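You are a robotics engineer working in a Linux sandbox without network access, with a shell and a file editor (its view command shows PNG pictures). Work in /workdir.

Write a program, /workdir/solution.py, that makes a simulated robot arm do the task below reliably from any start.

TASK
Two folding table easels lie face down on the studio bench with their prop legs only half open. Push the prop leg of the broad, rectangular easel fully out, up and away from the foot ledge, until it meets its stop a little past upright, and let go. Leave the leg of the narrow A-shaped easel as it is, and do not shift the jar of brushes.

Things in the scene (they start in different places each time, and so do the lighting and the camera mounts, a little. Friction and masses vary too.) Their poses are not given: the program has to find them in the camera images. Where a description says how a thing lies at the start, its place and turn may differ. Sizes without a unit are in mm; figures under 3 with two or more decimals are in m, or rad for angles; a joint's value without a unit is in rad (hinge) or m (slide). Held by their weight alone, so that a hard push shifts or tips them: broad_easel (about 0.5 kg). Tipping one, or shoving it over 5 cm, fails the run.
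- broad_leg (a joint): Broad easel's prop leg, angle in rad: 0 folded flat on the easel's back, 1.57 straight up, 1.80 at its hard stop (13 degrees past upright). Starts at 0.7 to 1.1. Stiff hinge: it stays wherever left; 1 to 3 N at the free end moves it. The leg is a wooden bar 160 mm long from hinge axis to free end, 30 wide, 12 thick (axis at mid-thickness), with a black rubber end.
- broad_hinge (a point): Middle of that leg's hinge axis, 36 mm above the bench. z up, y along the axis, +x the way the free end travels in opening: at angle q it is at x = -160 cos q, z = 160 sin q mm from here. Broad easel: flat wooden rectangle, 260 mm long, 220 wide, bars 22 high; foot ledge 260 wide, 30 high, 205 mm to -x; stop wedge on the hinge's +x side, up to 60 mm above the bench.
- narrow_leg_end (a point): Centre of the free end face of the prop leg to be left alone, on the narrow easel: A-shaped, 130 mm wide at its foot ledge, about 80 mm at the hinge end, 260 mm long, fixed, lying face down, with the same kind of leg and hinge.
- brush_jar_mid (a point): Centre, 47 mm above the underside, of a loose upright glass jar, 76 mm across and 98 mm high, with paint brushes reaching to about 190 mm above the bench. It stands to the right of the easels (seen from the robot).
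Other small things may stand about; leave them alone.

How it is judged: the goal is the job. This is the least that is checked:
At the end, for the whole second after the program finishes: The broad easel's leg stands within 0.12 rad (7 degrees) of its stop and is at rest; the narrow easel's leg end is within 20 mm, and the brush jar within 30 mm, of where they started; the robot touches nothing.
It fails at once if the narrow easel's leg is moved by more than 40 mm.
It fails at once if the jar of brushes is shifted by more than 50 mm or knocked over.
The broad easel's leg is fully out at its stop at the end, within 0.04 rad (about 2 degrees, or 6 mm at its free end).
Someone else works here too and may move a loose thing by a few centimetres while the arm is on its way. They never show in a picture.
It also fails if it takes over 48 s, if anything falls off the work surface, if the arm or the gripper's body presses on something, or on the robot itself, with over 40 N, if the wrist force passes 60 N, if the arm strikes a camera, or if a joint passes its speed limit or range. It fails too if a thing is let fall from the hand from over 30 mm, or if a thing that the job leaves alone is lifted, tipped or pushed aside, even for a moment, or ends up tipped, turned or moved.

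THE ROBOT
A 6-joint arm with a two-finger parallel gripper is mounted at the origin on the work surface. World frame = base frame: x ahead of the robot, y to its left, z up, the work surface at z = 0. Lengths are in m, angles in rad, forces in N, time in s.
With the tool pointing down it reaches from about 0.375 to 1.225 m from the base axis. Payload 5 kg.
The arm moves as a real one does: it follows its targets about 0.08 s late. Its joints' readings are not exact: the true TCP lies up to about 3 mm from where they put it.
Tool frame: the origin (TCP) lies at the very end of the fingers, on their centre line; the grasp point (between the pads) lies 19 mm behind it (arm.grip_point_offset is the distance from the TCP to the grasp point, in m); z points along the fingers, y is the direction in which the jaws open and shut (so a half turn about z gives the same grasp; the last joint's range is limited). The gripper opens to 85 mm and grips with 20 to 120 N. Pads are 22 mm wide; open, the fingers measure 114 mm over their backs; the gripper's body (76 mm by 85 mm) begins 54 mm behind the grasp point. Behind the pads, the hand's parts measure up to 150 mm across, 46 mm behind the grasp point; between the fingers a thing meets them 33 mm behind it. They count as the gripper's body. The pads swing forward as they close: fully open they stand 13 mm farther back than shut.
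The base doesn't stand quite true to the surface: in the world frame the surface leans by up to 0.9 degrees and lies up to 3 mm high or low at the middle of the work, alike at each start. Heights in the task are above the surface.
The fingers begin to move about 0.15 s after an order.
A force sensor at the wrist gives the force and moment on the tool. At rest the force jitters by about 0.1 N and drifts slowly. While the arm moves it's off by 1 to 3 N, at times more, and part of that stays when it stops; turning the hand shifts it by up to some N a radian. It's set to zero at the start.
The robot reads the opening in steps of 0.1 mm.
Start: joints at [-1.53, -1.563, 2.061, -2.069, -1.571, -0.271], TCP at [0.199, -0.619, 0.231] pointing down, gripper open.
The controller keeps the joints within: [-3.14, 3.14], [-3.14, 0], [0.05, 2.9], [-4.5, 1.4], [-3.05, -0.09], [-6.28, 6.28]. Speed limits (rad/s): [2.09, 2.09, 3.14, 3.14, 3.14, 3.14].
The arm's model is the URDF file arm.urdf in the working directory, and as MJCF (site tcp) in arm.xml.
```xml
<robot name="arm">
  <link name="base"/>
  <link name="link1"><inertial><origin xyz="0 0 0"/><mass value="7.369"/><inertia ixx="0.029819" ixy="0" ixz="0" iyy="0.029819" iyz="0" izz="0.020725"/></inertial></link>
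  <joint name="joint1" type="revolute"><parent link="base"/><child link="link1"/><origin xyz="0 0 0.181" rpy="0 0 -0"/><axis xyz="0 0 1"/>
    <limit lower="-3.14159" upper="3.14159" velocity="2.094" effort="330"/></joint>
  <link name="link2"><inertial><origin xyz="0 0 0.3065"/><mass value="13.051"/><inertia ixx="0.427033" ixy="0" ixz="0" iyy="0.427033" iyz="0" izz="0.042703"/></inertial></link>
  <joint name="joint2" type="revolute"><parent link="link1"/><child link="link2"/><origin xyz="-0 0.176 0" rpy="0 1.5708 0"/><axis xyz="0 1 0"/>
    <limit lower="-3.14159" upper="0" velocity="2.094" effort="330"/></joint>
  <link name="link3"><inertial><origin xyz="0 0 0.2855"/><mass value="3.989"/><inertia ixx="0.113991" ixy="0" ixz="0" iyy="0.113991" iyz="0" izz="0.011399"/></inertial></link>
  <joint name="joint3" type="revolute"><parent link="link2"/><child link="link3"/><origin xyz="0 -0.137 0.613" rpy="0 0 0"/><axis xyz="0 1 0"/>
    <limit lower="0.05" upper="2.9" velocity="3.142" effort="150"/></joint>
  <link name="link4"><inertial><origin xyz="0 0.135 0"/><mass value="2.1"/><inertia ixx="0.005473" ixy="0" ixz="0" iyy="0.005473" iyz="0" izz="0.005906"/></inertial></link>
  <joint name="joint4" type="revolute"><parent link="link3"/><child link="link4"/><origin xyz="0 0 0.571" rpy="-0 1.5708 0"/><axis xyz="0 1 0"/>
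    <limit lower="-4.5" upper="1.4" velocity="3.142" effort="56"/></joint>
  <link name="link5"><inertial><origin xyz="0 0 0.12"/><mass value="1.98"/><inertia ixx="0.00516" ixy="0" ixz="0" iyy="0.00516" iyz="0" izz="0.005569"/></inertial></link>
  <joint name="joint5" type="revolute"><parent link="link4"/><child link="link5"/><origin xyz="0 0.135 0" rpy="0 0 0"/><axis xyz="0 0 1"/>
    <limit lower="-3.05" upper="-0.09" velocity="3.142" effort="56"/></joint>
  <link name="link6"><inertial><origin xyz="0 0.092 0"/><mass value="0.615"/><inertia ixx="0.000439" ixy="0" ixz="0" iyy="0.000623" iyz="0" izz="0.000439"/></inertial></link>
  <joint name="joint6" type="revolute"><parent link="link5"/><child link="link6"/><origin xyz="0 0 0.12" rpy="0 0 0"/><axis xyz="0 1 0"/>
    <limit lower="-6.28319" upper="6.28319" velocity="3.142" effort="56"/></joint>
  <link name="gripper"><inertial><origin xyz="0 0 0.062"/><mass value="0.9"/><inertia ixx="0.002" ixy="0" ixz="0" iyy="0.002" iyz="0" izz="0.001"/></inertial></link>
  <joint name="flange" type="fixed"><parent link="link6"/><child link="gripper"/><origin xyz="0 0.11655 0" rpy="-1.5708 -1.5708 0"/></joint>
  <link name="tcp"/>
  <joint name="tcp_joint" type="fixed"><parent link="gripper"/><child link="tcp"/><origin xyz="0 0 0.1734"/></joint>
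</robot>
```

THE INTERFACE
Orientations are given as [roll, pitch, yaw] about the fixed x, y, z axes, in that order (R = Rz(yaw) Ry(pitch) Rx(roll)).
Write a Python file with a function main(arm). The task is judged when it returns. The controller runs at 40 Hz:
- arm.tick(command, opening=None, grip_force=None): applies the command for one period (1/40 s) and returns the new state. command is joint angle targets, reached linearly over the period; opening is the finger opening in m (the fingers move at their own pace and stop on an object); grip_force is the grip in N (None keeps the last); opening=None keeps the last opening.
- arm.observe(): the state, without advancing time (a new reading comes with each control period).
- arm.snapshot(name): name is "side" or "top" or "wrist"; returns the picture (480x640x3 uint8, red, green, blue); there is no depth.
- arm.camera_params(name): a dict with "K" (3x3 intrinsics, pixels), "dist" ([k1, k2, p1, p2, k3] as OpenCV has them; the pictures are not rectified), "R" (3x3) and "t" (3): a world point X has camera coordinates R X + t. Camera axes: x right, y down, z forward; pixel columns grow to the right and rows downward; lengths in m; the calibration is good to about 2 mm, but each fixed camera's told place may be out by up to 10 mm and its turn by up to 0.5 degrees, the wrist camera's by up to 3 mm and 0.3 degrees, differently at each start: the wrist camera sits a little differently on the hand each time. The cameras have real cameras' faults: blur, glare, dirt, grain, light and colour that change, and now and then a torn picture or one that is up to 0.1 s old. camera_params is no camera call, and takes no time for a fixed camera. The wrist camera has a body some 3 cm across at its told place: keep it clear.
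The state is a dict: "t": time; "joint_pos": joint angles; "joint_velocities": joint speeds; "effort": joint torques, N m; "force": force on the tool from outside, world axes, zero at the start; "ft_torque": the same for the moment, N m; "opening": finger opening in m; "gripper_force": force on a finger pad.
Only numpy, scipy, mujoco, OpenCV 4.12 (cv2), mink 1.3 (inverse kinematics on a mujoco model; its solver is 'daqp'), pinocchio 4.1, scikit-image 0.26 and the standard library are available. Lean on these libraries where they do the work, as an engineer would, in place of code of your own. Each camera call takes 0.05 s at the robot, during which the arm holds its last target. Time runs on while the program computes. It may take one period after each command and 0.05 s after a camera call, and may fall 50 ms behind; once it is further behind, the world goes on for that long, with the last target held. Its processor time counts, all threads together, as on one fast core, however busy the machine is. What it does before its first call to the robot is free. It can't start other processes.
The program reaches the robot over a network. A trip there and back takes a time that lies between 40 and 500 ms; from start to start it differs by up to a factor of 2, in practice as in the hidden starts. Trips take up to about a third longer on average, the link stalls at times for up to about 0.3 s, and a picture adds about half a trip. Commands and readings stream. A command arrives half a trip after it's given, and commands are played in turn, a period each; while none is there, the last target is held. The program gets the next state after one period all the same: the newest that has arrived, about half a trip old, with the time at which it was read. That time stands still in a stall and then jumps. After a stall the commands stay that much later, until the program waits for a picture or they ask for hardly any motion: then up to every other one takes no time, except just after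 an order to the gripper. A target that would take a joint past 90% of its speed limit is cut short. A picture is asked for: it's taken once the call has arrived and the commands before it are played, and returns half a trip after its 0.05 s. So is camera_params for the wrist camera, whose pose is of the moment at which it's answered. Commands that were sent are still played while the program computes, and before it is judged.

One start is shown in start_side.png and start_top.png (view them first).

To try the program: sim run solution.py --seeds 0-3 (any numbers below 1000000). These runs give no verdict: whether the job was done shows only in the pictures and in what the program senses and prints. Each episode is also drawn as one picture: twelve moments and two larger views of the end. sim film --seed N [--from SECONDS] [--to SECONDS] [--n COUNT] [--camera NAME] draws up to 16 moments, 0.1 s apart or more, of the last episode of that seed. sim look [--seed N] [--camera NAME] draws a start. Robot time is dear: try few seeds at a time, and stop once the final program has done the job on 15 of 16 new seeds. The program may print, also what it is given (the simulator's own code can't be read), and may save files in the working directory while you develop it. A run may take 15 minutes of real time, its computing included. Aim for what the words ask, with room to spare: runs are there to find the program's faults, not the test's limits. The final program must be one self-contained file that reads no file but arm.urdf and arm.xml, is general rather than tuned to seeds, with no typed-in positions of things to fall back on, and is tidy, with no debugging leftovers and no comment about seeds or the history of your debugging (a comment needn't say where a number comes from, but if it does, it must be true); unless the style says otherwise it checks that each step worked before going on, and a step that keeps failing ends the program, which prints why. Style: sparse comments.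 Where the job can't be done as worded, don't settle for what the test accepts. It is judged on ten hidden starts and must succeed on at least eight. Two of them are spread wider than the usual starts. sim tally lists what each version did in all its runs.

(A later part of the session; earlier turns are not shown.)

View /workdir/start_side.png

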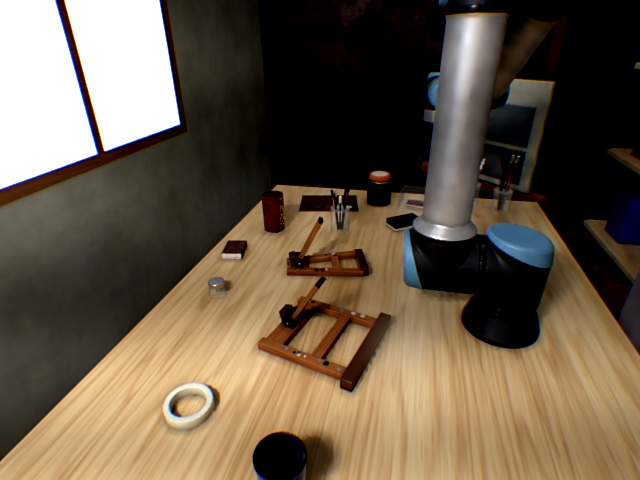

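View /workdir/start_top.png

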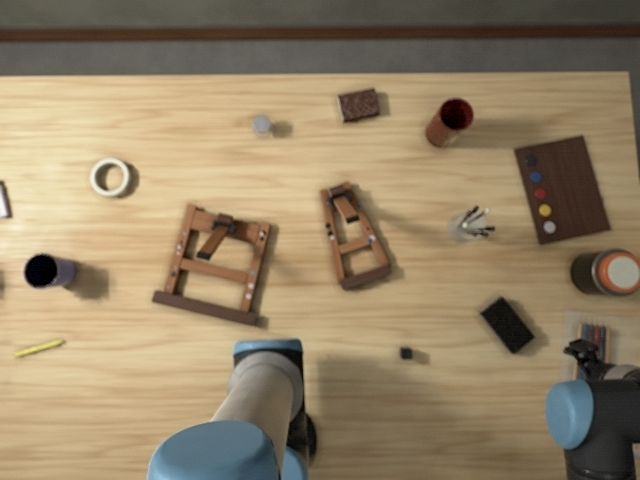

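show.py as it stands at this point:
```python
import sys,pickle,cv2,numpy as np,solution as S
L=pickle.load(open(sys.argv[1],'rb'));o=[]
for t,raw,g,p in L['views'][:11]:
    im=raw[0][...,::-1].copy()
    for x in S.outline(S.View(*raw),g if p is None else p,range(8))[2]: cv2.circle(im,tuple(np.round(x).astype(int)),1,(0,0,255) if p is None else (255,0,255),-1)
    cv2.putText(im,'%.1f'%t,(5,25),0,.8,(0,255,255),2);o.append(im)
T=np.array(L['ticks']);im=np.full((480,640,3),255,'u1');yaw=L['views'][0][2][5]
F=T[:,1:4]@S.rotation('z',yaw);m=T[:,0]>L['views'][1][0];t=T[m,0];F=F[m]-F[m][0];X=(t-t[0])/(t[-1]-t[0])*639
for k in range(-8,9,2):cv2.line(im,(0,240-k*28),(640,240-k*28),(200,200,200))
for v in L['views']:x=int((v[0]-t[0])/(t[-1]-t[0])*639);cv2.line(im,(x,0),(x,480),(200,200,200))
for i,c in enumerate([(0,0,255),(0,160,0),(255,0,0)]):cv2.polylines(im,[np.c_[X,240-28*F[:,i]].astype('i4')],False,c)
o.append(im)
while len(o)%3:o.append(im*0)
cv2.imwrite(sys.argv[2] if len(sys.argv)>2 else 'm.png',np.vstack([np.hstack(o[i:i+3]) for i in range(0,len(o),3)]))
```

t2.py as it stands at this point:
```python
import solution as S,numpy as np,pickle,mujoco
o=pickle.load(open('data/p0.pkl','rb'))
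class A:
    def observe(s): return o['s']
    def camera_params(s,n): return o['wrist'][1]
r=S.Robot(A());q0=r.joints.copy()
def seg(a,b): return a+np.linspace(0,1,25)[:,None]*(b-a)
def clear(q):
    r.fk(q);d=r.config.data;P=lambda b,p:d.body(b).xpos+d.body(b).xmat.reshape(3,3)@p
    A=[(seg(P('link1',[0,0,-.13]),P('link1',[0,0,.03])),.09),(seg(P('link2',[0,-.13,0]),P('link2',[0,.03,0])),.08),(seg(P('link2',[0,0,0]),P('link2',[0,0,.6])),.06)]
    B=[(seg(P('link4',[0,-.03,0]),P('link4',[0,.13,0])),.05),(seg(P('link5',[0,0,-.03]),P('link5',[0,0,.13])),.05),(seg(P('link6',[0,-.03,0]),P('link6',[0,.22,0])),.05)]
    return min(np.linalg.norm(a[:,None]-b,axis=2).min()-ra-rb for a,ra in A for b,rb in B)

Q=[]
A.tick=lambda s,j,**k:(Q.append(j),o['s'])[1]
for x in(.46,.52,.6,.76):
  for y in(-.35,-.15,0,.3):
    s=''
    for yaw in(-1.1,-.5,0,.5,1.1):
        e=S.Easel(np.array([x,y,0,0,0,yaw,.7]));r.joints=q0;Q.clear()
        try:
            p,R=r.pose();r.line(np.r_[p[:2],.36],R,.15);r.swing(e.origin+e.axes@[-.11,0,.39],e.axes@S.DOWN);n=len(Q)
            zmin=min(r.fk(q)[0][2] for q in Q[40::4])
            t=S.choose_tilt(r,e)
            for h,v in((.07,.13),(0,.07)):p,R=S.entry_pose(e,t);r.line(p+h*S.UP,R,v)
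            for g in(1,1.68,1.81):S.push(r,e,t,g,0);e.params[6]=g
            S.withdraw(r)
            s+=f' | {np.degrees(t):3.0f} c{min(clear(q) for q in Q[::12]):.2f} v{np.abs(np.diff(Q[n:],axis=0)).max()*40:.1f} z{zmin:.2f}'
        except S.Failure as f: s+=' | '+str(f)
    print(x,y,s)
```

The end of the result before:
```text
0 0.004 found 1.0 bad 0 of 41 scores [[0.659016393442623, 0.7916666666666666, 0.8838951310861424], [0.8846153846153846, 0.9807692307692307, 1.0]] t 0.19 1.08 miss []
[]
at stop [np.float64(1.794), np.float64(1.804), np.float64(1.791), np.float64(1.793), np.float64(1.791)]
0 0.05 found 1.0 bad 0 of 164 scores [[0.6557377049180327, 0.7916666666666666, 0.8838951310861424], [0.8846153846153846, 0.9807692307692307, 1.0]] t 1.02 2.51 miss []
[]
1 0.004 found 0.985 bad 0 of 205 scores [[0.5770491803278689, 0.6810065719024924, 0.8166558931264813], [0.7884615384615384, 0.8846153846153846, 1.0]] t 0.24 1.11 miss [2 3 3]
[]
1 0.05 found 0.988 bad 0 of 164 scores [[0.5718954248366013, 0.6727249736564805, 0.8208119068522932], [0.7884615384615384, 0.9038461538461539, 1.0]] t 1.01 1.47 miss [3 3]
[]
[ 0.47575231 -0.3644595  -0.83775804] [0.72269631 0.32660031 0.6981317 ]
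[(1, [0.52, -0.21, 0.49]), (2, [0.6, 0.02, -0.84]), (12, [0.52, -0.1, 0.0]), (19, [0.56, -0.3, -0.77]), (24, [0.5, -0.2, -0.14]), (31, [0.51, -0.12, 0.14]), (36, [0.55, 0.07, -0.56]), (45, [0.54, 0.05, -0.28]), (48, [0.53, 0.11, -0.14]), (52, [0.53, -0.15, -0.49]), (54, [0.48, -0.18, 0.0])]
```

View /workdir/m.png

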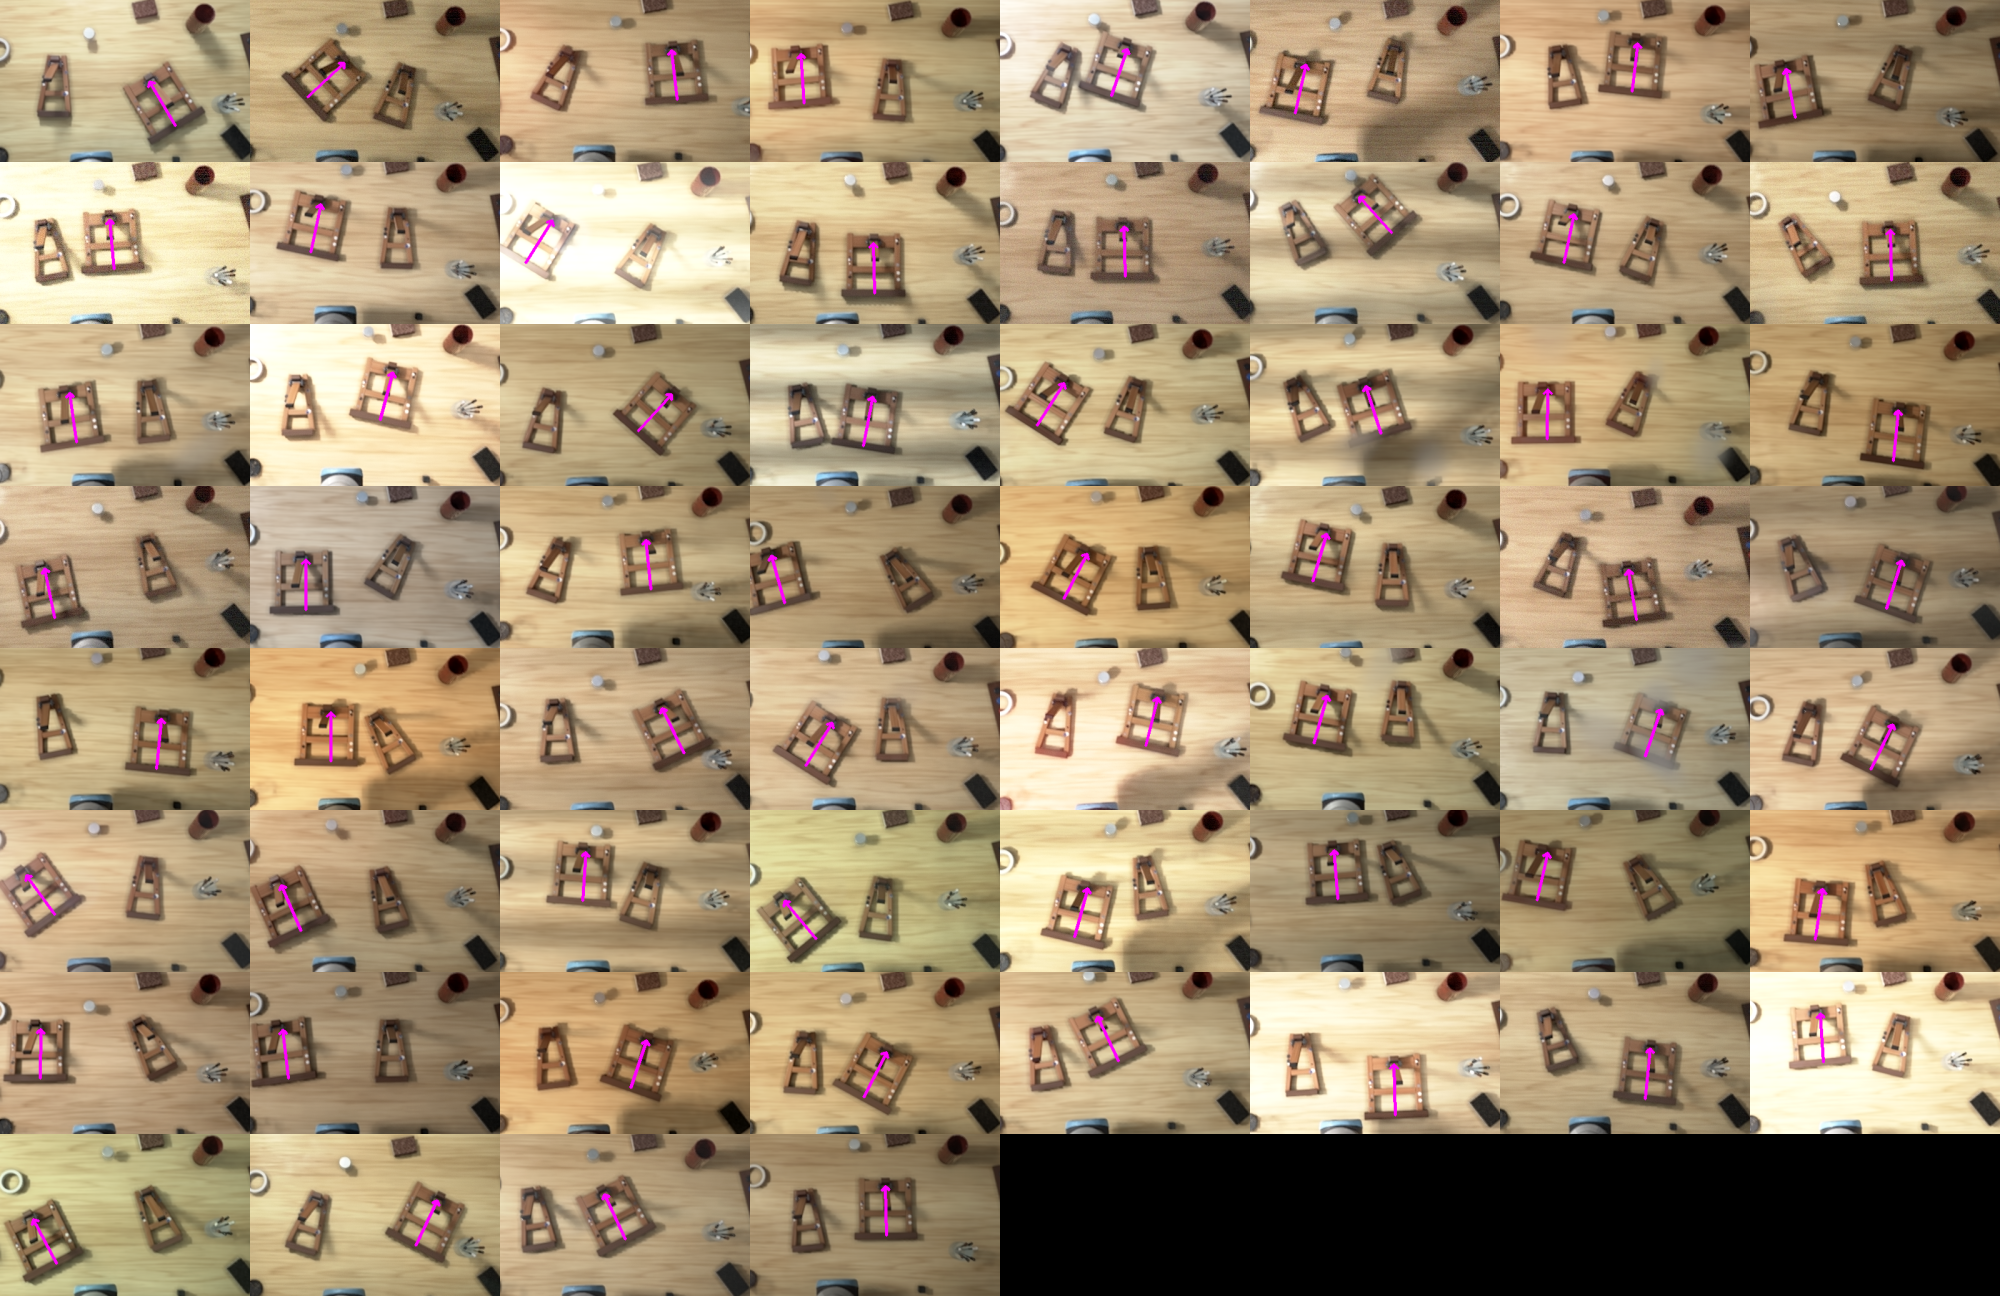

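```bash
cd /workdir; cat solution.py hook.py > dbg.py; sim run dbg.py --seeds 5-6;  sim run dbg.py --seeds 54; sim run dbg.py --seeds 35
```

```text
seed 5: ran (23.36 s, 1.62 s of it while the program computed)
  peaks (forces smoothed over 0.04 s; joint_speed as a share of its limit): {'wrist_N': 3.66, 'joint_speed': 0.6}
  printed:
    4.1 0.6603 -0.1315 -0.0002 -0.0019 -0.0011 -0.3479 1.1129 0.78 0.85
    tilt 35
    6.5 0.6614 -0.1297 -0.0020 0.0045 0.0001 -0.3507 1.1045 0.64 1.00
    8.8 0.6608 -0.1289 -0.0012 0.0058 -0.0006 -0.3474 1.1099 0.69 1.00
    push to 1.410 lead 0.0
    12.9 0.6611 -0.1294 -0.0021 0.0010 0.0058 -0.3473 1.4119 0.79 1.00
    push to 1.680 lead -1.7
    16.8 0.6601 -0.1294 -0.0028 -0.0034 0.0118 -0.3449 1.6774 0.83 1.00
    push to 1.810 lead -1.7
    20.3 0.6620 -0.1304 -0.0030 -0.0053 0.0108 -0.3446 1.7960 0.84 1.00
    Leg opened from 1.11 to 1.796 rad; the easel shifted 1.9 mm.
    data/r_651_-135.pkl
seed 6: ran (25.11 s, 0.89 s of it while the program computed)
  peaks (forces smoothed over 0.04 s; joint_speed as a share of its limit): {'wrist_N': 2.98, 'joint_speed': 0.6}
  printed:
    4.8 0.5901 0.1707 0.0066 -0.0014 0.0042 -0.1978 0.7459 0.76 0.87
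    tilt 35
    7.4 0.5886 0.1723 0.0033 0.0051 0.0102 -0.1973 0.7283 0.80 1.00
    9.2 0.5891 0.1719 0.0028 0.0066 0.0139 -0.1981 0.7272 0.84 1.00
    push to 1.027 lead 0.0
    13.4 0.5887 0.1723 0.0033 0.0042 0.0119 -0.1988 1.0265 0.85 0.96
    push to 1.680 lead 0.6
    18.5 0.5900 0.1720 0.0045 -0.0016 0.0115 -0.1974 1.6773 0.79 1.00
    push to 1.810 lead 0.1
    22.1 0.5923 0.1715 0.0043 -0.0021 0.0113 -0.1959 1.7946 0.82 1.00
    Leg opened from 0.73 to 1.795 rad; the easel shifted 3.2 mm.
    data/r_595_155.pkl
seed 5 drawn, picture: /workdir/pics/film_14_5.png
seed 6 drawn, picture: /workdir/pics/film_14_6.png
2 run
seed 54: ran (21.37 s, 0.62 s of it while the program computed)
  peaks (forces smoothed over 0.04 s; joint_speed as a share of its limit): {'wrist_N': 5.41, 'joint_speed': 0.47}
  printed:
    3.1 0.4626 -0.1955 -0.0019 0.0024 0.0046 0.0195 1.0689 0.94 1.00
    tilt 35
    5.1 0.4634 -0.1932 -0.0040 0.0121 -0.0009 0.0178 1.0729 0.91 1.00
    6.9 0.4636 -0.1932 -0.0039 0.0128 0.0014 0.0173 1.0710 0.93 1.00
    push to 1.371 lead 0.0
    10.9 0.4623 -0.1940 -0.0031 0.0072 0.0048 0.0164 1.3708 0.94 1.00
    push to 1.680 lead 0.7
    14.9 0.4611 -0.1949 -0.0030 0.0014 0.0108 0.0178 1.6785 0.94 0.94
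    push to 1.810 lead 1.0
    18.3 0.4644 -0.1952 -0.0031 0.0002 0.0101 0.0173 1.7896 0.96 1.00
    Leg opened from 1.07 to 1.790 rad; the easel shifted 2.2 mm.
    data/r_472_-200.pkl
seed 54 drawn, picture: /workdir/pics/film_15_54.png
1 run
seed 35: ran (22.33 s, 1.16 s of it while the program computed)
  peaks (forces smoothed over 0.04 s; joint_speed as a share of its limit): {'wrist_N': 4.25, 'joint_speed': 0.43}
  printed:
    3.3 0.6123 -0.2602 -0.0012 0.0063 -0.0018 0.4091 1.0707 0.82 1.00
    tilt 35
    6.0 0.6125 -0.2584 -0.0047 0.0129 -0.0004 0.4092 1.0707 0.66 1.00
    7.8 0.6143 -0.2576 -0.0060 0.0134 0.0067 0.4104 1.0535 0.72 0.96
    push to 1.354 lead 0.0
    11.9 0.6130 -0.2587 -0.0044 0.0115 0.0064 0.4100 1.3483 0.82 1.00
    push to 1.680 lead 2.3
    15.9 0.6120 -0.2599 -0.0031 0.0069 0.0093 0.4108 1.6850 0.86 1.00
    push to 1.810 lead 2.7
    19.3 0.6144 -0.2594 -0.0027 0.0048 0.0084 0.4121 1.7965 0.92 1.00
    Leg opened from 1.05 to 1.796 rad; the easel shifted 1.7 mm.
    data/r_615_-262.pkl
seed 35 drawn, picture: /workdir/pics/film_16_35.png
1 run
```

View /workdir/pics/film_15_54.png

View /workdir/pics/film_16_35.png

```bash
cd /workdir; sed -n '/^def look/,$p' solution.py; sed -n 1,45p solution.py
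```

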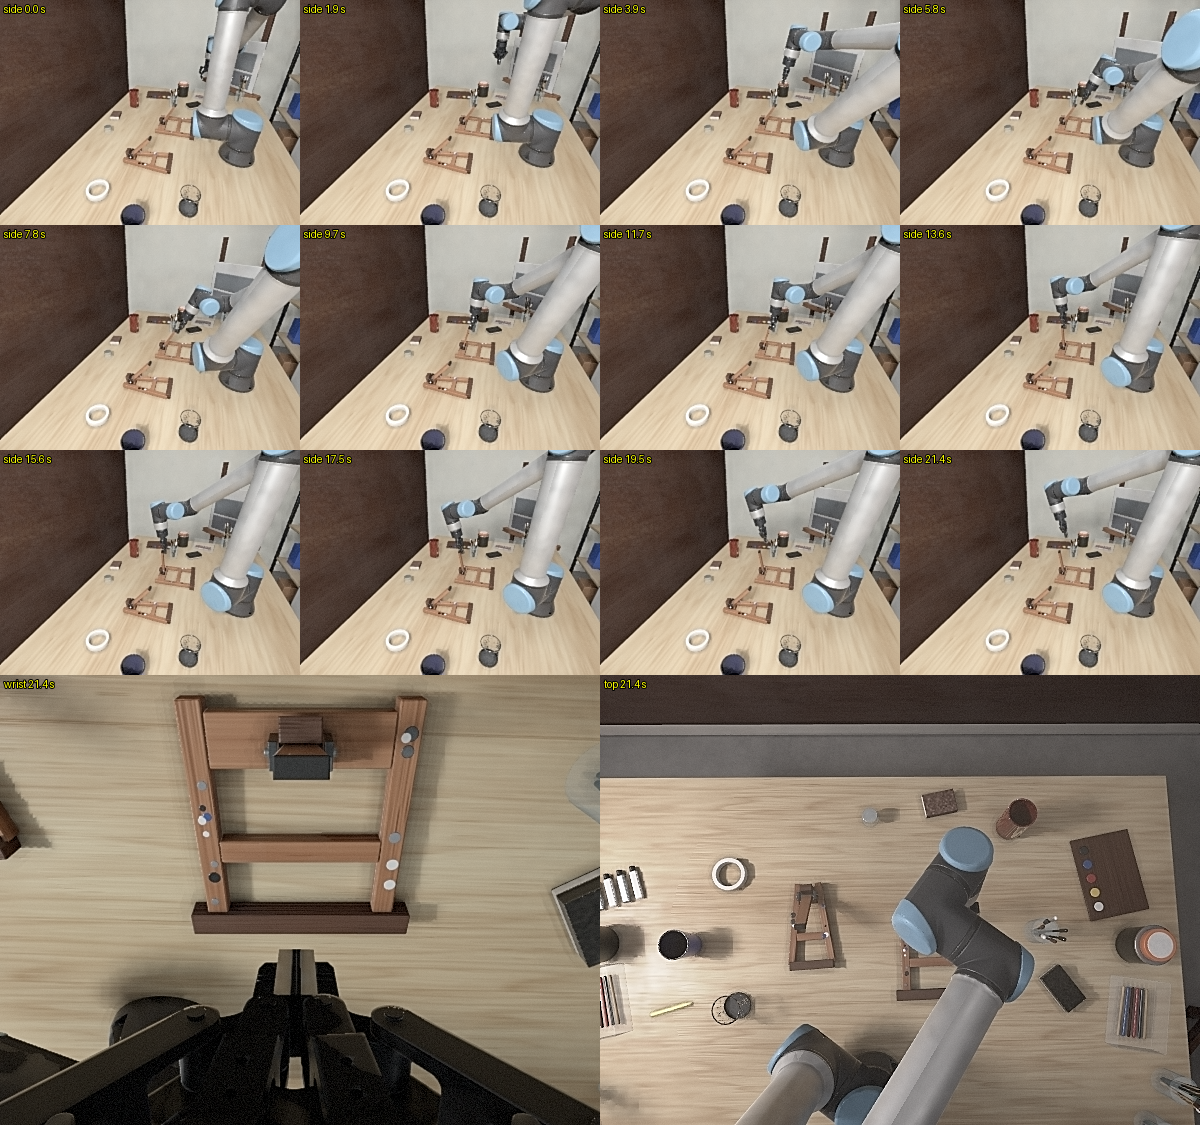

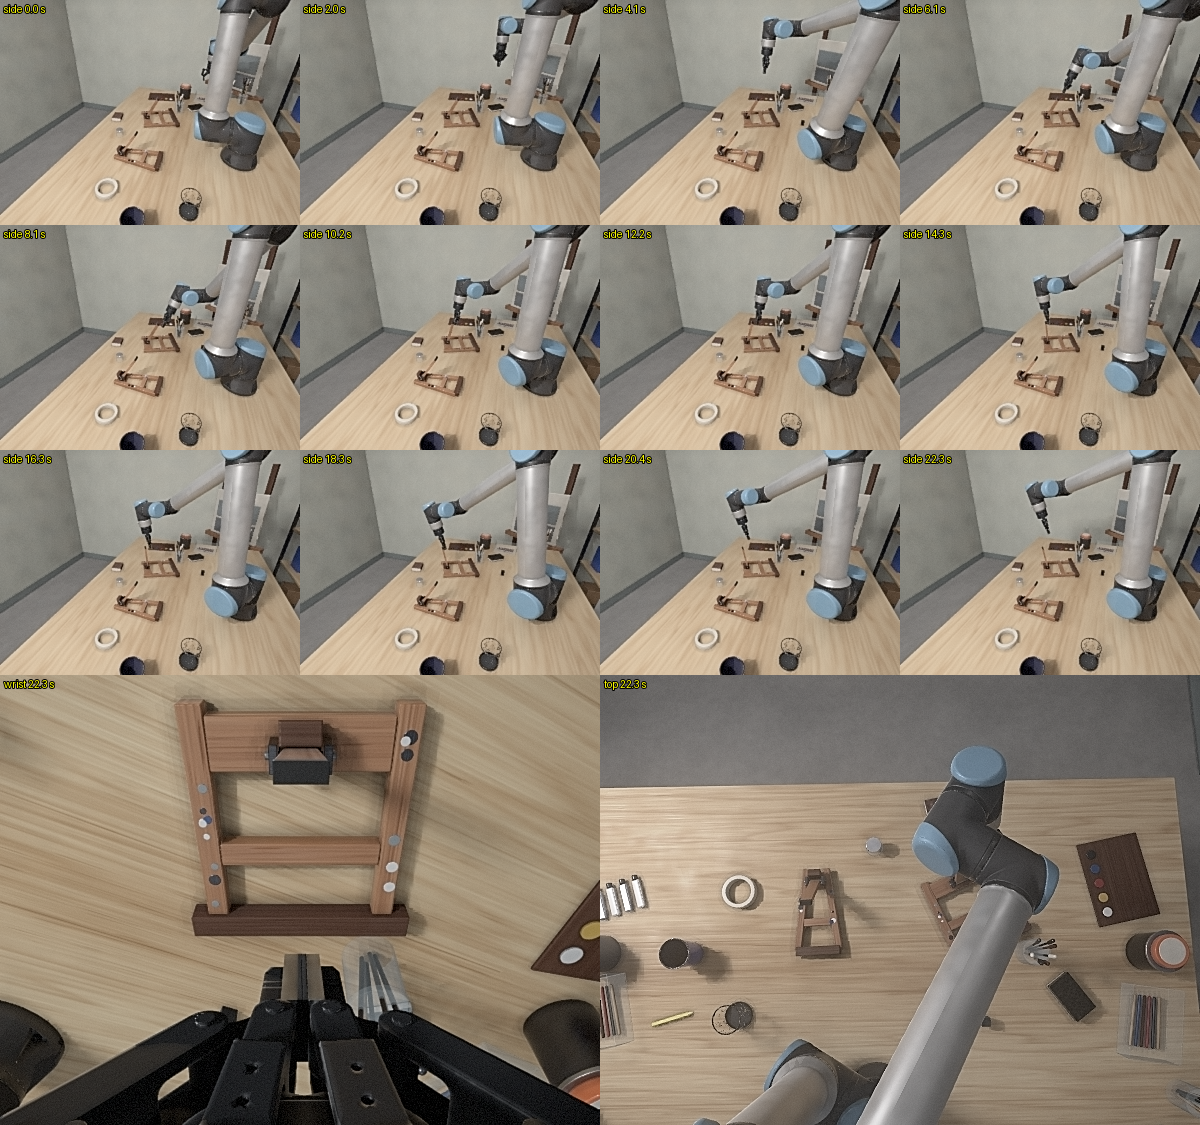

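```text
def look(robot, guess, expected):
    """Measure the easel, stepping sideways if need be to see past dirt or glare."""
    position, axes = robot.pose()
    for sideways in (0.0, 0.02, -0.02):
        if robot.time() > TIME_LIMIT - 6:
            raise Failure("out of time")
        if sideways:
            robot.line(position + sideways * axes[:, 1], axes, speed=0.05)
        robot.hold(0.35)
        easel = locate(robot.wrist_view(), guess, expected)
        if easel:
            return easel
    return None


def survey(robot):
    """Find the broad easel in the top picture, then confirm it from above with the wrist camera."""
    for _ in range(3):
        view = robot.top_view()
        centre = view.eye - view.R[2] * view.eye[2] / view.R[2, 2]
        guess = frame_candidates(view, centre, 0.45, np.radians(np.arange(-88, 89, 4)))[0]
        position, axes = robot.pose()
        if position[2] < 0.35:
            robot.line(np.r_[position[:2], 0.36], axes, speed=0.15, guarded=False)
        robot.swing(guess.origin + guess.axes @ [-0.11, 0, 0.39], guess.axes @ DOWN)
        easel = look(robot, guess, START_ANGLE)
        if easel:
            return easel
        robot.swing(np.r_[position[:2], 0.36], axes)
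    raise Failure("the broad easel was not found")


def contact_pose(easel, angle, max_tilt):
    """Tool pose with the side of the fingers behind the rubber end of a leg at this angle."""
    tilt = min(max_tilt, np.pi / 2 - angle - 0.1)
    axes = easel.axes @ rotation("y", -tilt) @ DOWN
    corner = HINGE_HEIGHT * UP + rotation("y", angle) @ [-LEG_LENGTH, 0, -LEG_HALF_THICKNESS]
    # The fingers slip up the low leg and down the steep one, so that friction helps to keep
    # the easel in place. At the stop they move level, so as not to wedge it against the bench.
    overlap = np.interp(angle, [0.7, 1.05, STOP - 0.01, STOP + 0.05], [0.020, 0.015, 0.023, 0.021])
    return easel.origin + easel.axes @ corner + axes @ [-PAD_HALF_WIDTH, 0, overlap], axes


def entry_pose(easel, max_tilt):
    position, axes = contact_pose(easel, easel.angle, max_tilt)
    return position - 0.022 * axes[:, 0], axes


def choose_tilt(robot, easel):
    """Lean the hand along the leg as far as the arm's own body allows."""
    for tilt in np.radians(np.arange(35, -11, -5)):
        joints = robot.ik(*entry_pose(easel, tilt))
        if joints is not None and joints[2] < MAX_ELBOW:
            return tilt
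    raise Failure("the leg is out of reach")


def approach(robot, easel):
    """Bring the fingers behind the leg's end, starting over if the easel has been moved."""
    for _ in range(4):
        tilt = choose_tilt(robot, easel)
        for height, speed in ((0.07, 0.13), (0.0, 0.07)):
            position, axes = entry_pose(easel, tilt)
            robot.line(position + height * UP, axes, speed)
            seen = look(robot, easel, easel.angle)
            easel = seen or easel
            if not seen or np.linalg.norm(entry_pose(easel, tilt)[0] - position) > 0.009:
                break
        else:
            return easel, tilt
        if not height:
            withdraw(robot)
    raise Failure("could not line the fingers up behind the leg")


def push(robot, easel, tilt, goal, lead):
    """Swing the leg to the goal angle and back off. Returns where the push ended."""
    def path(s):
        position, axes = contact_pose(easel, easel.angle + s * (goal - easel.angle), tilt)
        return position + lead * axes[:, 0], axes

    robot.line(*path(0), speed=0.03)
    robot.follow(path, 1.0 + 3.0 * abs(goal - easel.angle))
    robot.hold(0.2)
    position, axes = robot.pose()
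    robot.line(position - 0.02 * axes[:, 0], axes, speed=0.04)
    return position


def open_leg(robot, start, tilt):
    """Push in stages; after each, measure the leg and how far the fingers must lead the model."""
    easel, lead = start, 0.0
    goals = [start.angle + 0.3, STOP - 0.12] + [STOP + n * OVERTRAVEL for n in (1, 2, 3)]
    for goal in goals:
        reached = push(robot, easel, tilt, goal, lead)
        easel = look(robot, easel, goal)
        if easel is None:
            raise Failure("lost sight of the easel")
        if easel.shift_from(start) > MAX_SLIDE:
            raise Failure("the easel slides instead of its leg turning")
        if goal > STOP:
            if easel.angle > STOP - STOP_TOLERANCE:
                return easel
            continue
        position, axes = contact_pose(easel, easel.angle, tilt)
        lead = (reached - position) @ axes[:, 0]
        if abs(lead) > 0.012:
            raise Failure("the leg did not follow the fingers")
    raise Failure(f"the leg stays at {easel.angle:.3f} rad, short of its stop")


def withdraw(robot):
    position, axes = robot.pose()
    if position[2] < 0.27:
        robot.line(position - 0.015 * axes[:, 0] - 0.03 * axes[:, 2], axes, guarded=False)
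        robot.line(np.r_[robot.pose()[0][:2], 0.29], axes, guarded=False)
    robot.hold(0.3)


def main(arm):
    cv2.setNumThreads(1)
    robot = Robot(arm)
    try:
        start, tilt = approach(robot, survey(robot))
        end = open_leg(robot, start, tilt)
        print(f"Leg opened from {start.angle:.2f} to {end.angle:.3f} rad; "
              f"the easel shifted {1000 * end.shift_from(start):.1f} mm.")
    except Failure as failure:
        print(f"Stopped: {failure}.")
    withdraw(robot)
"""Push the broad easel's prop leg out to its stop with the side of the shut fingers."""
import itertools
from dataclasses import dataclass

import cv2
import mink
import mujoco
import numpy as np
from scipy.optimize import least_squares
from scipy.spatial.transform import Rotation, Slerp

DT = 1 / 40
TIME_LIMIT = 48.0

# Easel frame: on the bench under the hinge, +x the way the leg opens.
HINGE_HEIGHT = 0.036
LEG_LENGTH = 0.160
LEG_HALF_THICKNESS = 0.006
START_ANGLE = 0.9
STOP = 1.80
MIDDLE_X = -0.09
# Lower and upper corners of each part; the last two are about the hinge, with the leg folded.
BOXES = np.array([
    [[-192, 87.3, 0], [39, 110, 22]],        # left rail
    [[-192, -110, 0], [39, -87.3, 22]],      # right rail
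    [[-20.7, -87.3, 0], [29.7, 87.3, 19]],   # hinge bar
    [[-124, -87.3, 0], [-99, 87.3, 19]],     # cross bar
    [[-219, -129, 0], [-192, 129, 30]],      # foot ledge
    [[10, -17.5, 19], [31.5, 17.5, 60]],     # stop wedge
    [[-149, -15, -6], [0, 15, 6]],           # leg
    [[-160, -15.4, -6.3], [-149, 15.4, 6.3]],  # rubber end
]) / 1000
LEG, RUBBER = 6, 7
MIN_EDGE = 0.02

PAD_HALF_WIDTH = 0.011
MAX_ELBOW = 2.77         # keeps the wrist clear of the shoulder
MAX_FORCE = 20.0
MAX_SLIDE = 0.025
STOP_TOLERANCE = 0.02
OVERTRAVEL = 0.01
DOWN = np.diag([1.0, -1.0, -1.0])
UP = np.array([0.0, 0.0, 1.0])
```

```bash
cd /workdir; python - <<'E'
s=open('solution.py').read()
def rep(a,b):
    global s
    assert a in s,a
    s=s.replace(a,b)
rep("np.radians(np.arange(35, -11, -5))","np.radians(np.arange(MAX_TILT_DEG, -11, -5))")
rep("MAX_ELBOW = 2.77         # keeps the wrist clear of the shoulder\n","MAX_TILT_DEG = 25   # keeps the hand above brushes standing behind the ledge\nMAX_ELBOW = 2.77    # keeps the wrist clear of the shoulder\n")
a=s.index("    [[-192, 87.3");b=s.index("]) / 1000")
s=s[:a]+''.join('%-47s# %s\n'%(l.split('#')[0].rstrip(),l.split('# ')[1]) for l in s[a:b].splitlines())+s[b:]
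open('solution.py','w').write(s)
E
cat solution.py hook.py > dbg.py; cat >> dbg.py <<'E'
MAX_TILT_DEG=0
_sv=survey
def survey(r):
    e=_sv(r); e.params=e.params+[.025,-.025,0,0,0,.1,0]; return e
E
sim run dbg.py --seeds 3;  python show.py $(ls -t data/r_*|head -1)
```

View /workdir/m.png

```text
seed 3: ran (24.79 s, 1.18 s of it while the program computed)
  peaks (forces smoothed over 0.04 s; joint_speed as a share of its limit): {'wrist_N': 5.13, 'joint_speed': 0.6}
  printed:
    3.2 0.6384 -0.2915 -0.0005 0.0024 0.0058 0.0831 0.7514 0.83 1.00
    tilt 0
    6.0 0.6395 -0.2910 -0.0018 0.0018 0.0131 0.0832 0.7368 0.68 1.00
    tilt 0
    7.3 0.6392 -0.2910 -0.0029 0.0067 0.0149 0.0834 0.7356 0.75 1.00
    9.1 0.6393 -0.2908 -0.0027 0.0067 0.0150 0.0833 0.7338 0.86 1.00
    push to 1.034 lead 0.0
    13.2 0.6389 -0.2909 -0.0028 0.0058 0.0155 0.0823 1.0334 0.71 1.00
    push to 1.680 lead 0.4
    18.2 0.6389 -0.2912 -0.0018 0.0011 0.0153 0.0815 1.6800 0.83 1.00
    push to 1.810 lead 0.7
    21.7 0.6411 -0.2911 -0.0015 -0.0000 0.0131 0.0828 1.7915 0.88 1.00
    Leg opened from 0.73 to 1.792 rad; the easel shifted 1.8 mm.
    data/r_641_-299.pkl
seed 3 drawn, picture: /workdir/pics/film_17_3.png
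1 run
```

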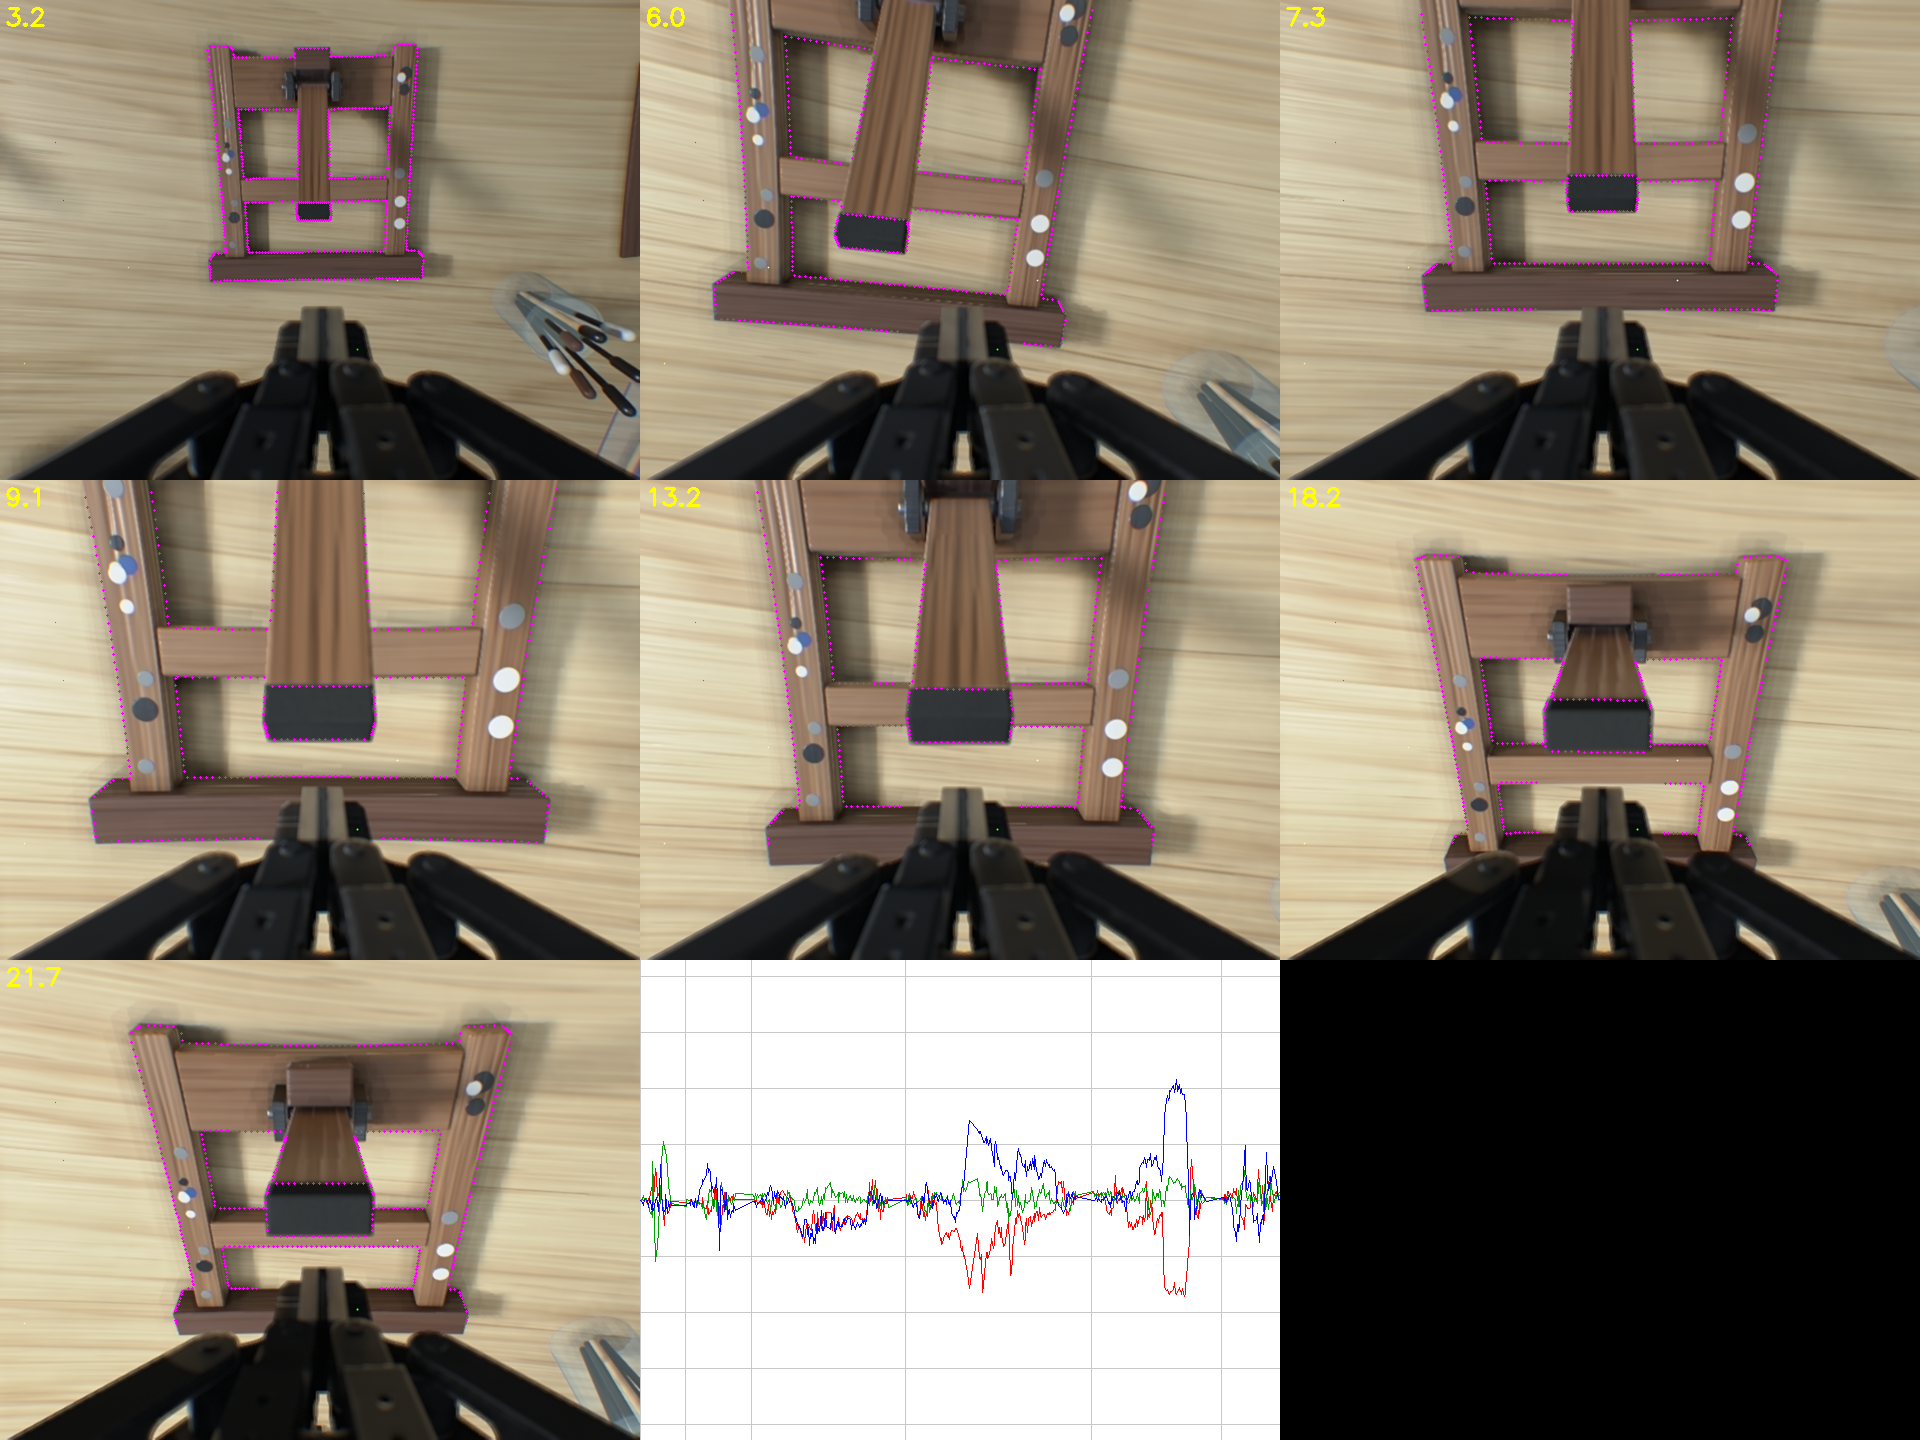

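```bash
cd /workdir; python - <<'E'
s=open('solution.py').read()
def rep(a,b):
    global s
    assert a in s,a
    s=s.replace(a,b)
rep("            return easel, tilt\n","            return easel\n")
rep("def open_leg(robot, start, tilt):","def open_leg(robot, start):")
rep("        reached = push(","        tilt = choose_tilt(robot, easel)\n        reached = push(")
rep("start, tilt = approach(","start = approach(");rep("open_leg(robot, start, tilt)","open_leg(robot, start)")
open('solution.py','w').write(s)
t=open('t2.py').read().replace("for g in(1,1.68,1.81):S.push(r,e,t,g,0)","for g in(1,1.68,1.81):S.push(r,e,S.choose_tilt(r,e),g,0)");open('t2.py','w').write(t)
E
python t2.py; sim run solution.py --seeds 1000-1007
```

```text
0.46 -0.35  |  25 c0.08 v1.1 z0.36 |  20 c0.08 v0.7 z0.37 |  25 c0.14 v0.5 z0.36 |  25 c0.25 v0.5 z0.36 |  25 c0.29 v0.4 z0.36
0.46 -0.15  |  25 c0.08 v0.9 z0.36 |   5 c0.08 v0.5 z0.36 |  10 c0.07 v0.6 z0.36 |  25 c0.12 v0.6 z0.36 |  25 c0.25 v0.4 z0.36
0.46 0  |  25 c0.14 v0.8 z0.36 |  10 c0.06 v0.6 z0.36 |   5 c0.07 v0.5 z0.36 |  15 c0.06 v0.5 z0.36 |  25 c0.17 v0.5 z0.36
0.46 0.3  |  25 c0.29 v0.5 z0.36 |  25 c0.20 v0.8 z0.36 |  25 c0.08 v1.0 z0.36 |  15 c0.07 v0.7 z0.36 |  25 c0.09 v0.6 z0.36
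0.52 -0.35  |  25 c0.14 v1.1 z0.36 |  25 c0.09 v0.9 z0.36 |  25 c0.16 v0.6 z0.36 |  25 c0.27 v0.5 z0.36 |  25 c0.33 v0.4 z0.36
0.52 -0.15  |  25 c0.13 v1.0 z0.36 |  15 c0.07 v0.7 z0.36 |  20 c0.06 v0.6 z0.36 |  25 c0.15 v0.5 z0.36 |  25 c0.27 v0.4 z0.36
0.52 0  |  25 c0.18 v0.8 z0.36 |  20 c0.06 v0.9 z0.36 |  10 c0.08 v0.5 z0.36 |  25 c0.07 v0.6 z0.36 |  25 c0.20 v0.4 z0.36
0.52 0.3  |  25 c0.32 v0.5 z0.36 |  25 c0.22 v0.8 z0.36 |  25 c0.12 v1.1 z0.36 |  20 c0.09 v0.8 z0.36 |  25 c0.14 v0.6 z0.36
0.6 -0.35  |  25 c0.20 v1.1 z0.36 |  25 c0.15 v1.1 z0.36 |  25 c0.20 v0.8 z0.36 |  25 c0.29 v0.5 z0.36 |  25 c0.36 v0.4 z0.36
0.6 -0.15  |  25 c0.20 v0.9 z0.36 |  25 c0.09 v1.1 z0.36 |  25 c0.10 v0.8 z0.36 |  25 c0.18 v0.5 z0.36 |  25 c0.31 v0.4 z0.36
0.6 0  |  25 c0.24 v0.8 z0.36 |  25 c0.11 v1.1 z0.36 |  20 c0.09 v0.8 z0.36 |  25 c0.12 v0.6 z0.36 |  25 c0.25 v0.5 z0.36
0.6 0.3  |  25 c0.36 v0.5 z0.36 |  25 c0.26 v0.9 z0.36 |  25 c0.17 v1.1 z0.36 |  25 c0.13 v1.0 z0.36 |  25 c0.20 v0.7 z0.36
0.76 -0.35  |  25 c0.32 v1.0 z0.36 |  25 c0.27 v1.1 z0.36 |  25 c0.29 v0.9 z0.36 |  25 c0.36 v0.6 z0.36 |  25 c0.36 v0.4 z0.36
0.76 -0.15  |  25 c0.32 v0.9 z0.36 |  25 c0.23 v1.1 z0.36 |  25 c0.22 v1.0 z0.36 |  25 c0.28 v0.7 z0.36 |  25 c0.36 v0.5 z0.36
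0.76 0  |  25 c0.34 v0.7 z0.36 |  25 c0.24 v1.1 z0.36 |  25 c0.20 v1.1 z0.36 |  25 c0.24 v0.8 z0.36 |  25 c0.34 v0.5 z0.36
0.76 0.3  |  25 c0.36 v0.5 z0.36 |  25 c0.34 v0.9 z0.36 |  25 c0.27 v1.1 z0.36 |  25 c0.25 v1.1 z0.36 |  25 c0.31 v0.7 z0.36
seed 1000: ran (21.81 s, 0.86 s of it while the program computed)
  peaks (forces smoothed over 0.04 s; joint_speed as a share of its limit): {'wrist_N': 4.42, 'joint_speed': 0.6}
  printed:
    Leg opened from 1.04 to 1.784 rad; the easel shifted 4.9 mm.
seed 1001: ran (23.68 s, 0.7 s of it while the program computed)
  peaks (forces smoothed over 0.04 s; joint_speed as a share of its limit): {'wrist_N': 11.15, 'joint_speed': 0.6}
  printed:
    Leg opened from 0.76 to 1.799 rad; the easel shifted 1.5 mm.
seed 1002: ran (22.61 s, 0.68 s of it while the program computed)
  peaks (forces smoothed over 0.04 s; joint_speed as a share of its limit): {'wrist_N': 7.04, 'joint_speed': 0.59}
  printed:
    Leg opened from 0.85 to 1.800 rad; the easel shifted 1.5 mm.
seed 1003: ran (23.67 s, 0.77 s of it while the program computed)
  peaks (forces smoothed over 0.04 s; joint_speed as a share of its limit): {'wrist_N': 3.82, 'joint_speed': 0.6}
  printed:
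    Leg opened from 0.97 to 1.791 rad; the easel shifted 1.5 mm.
seed 1004: ran (22.87 s, 0.76 s of it while the program computed)
  peaks (forces smoothed over 0.04 s; joint_speed as a share of its limit): {'wrist_N': 2.15, 'joint_speed': 0.6}
  printed:
    Leg opened from 1.03 to 1.799 rad; the easel shifted 3.3 mm.
seed 1005: ran (23.12 s, 0.71 s of it while the program computed)
  peaks (forces smoothed over 0.04 s; joint_speed as a share of its limit): {'wrist_N': 5.16, 'joint_speed': 0.6}
  printed:
    Leg opened from 0.82 to 1.797 rad; the easel shifted 3.3 mm.
seed 1006: ran (22.46 s, 0.86 s of it while the program computed)
  peaks (forces smoothed over 0.04 s; joint_speed as a share of its limit): {'wrist_N': 4.56, 'joint_speed': 0.6}
  printed:
    Leg opened from 0.88 to 1.792 rad; the easel shifted 1.9 mm.
seed 1007: ran (23.27 s, 0.71 s of it while the program computed)
  peaks (forces smoothed over 0.04 s; joint_speed as a share of its limit): {'wrist_N': 5.47, 'joint_speed': 0.6}
  printed:
    Leg opened from 0.70 to 1.790 rad; the easel shifted 1.0 mm.
seed 1000 drawn, picture: /workdir/pics/film_25_1000.png
seed 1001 drawn, picture: /workdir/pics/film_25_1001.png
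seed 1002 drawn, picture: /workdir/pics/film_25_1002.png
seed 1003 drawn, picture: /workdir/pics/film_25_1003.png
seed 1004 drawn, picture: /workdir/pics/film_25_1004.png
seed 1005 drawn, picture: /workdir/pics/film_25_1005.png
seed 1006 drawn, picture: /workdir/pics/film_25_1006.png
seed 1007 drawn, picture: /workdir/pics/film_25_1007.png
8 run
```

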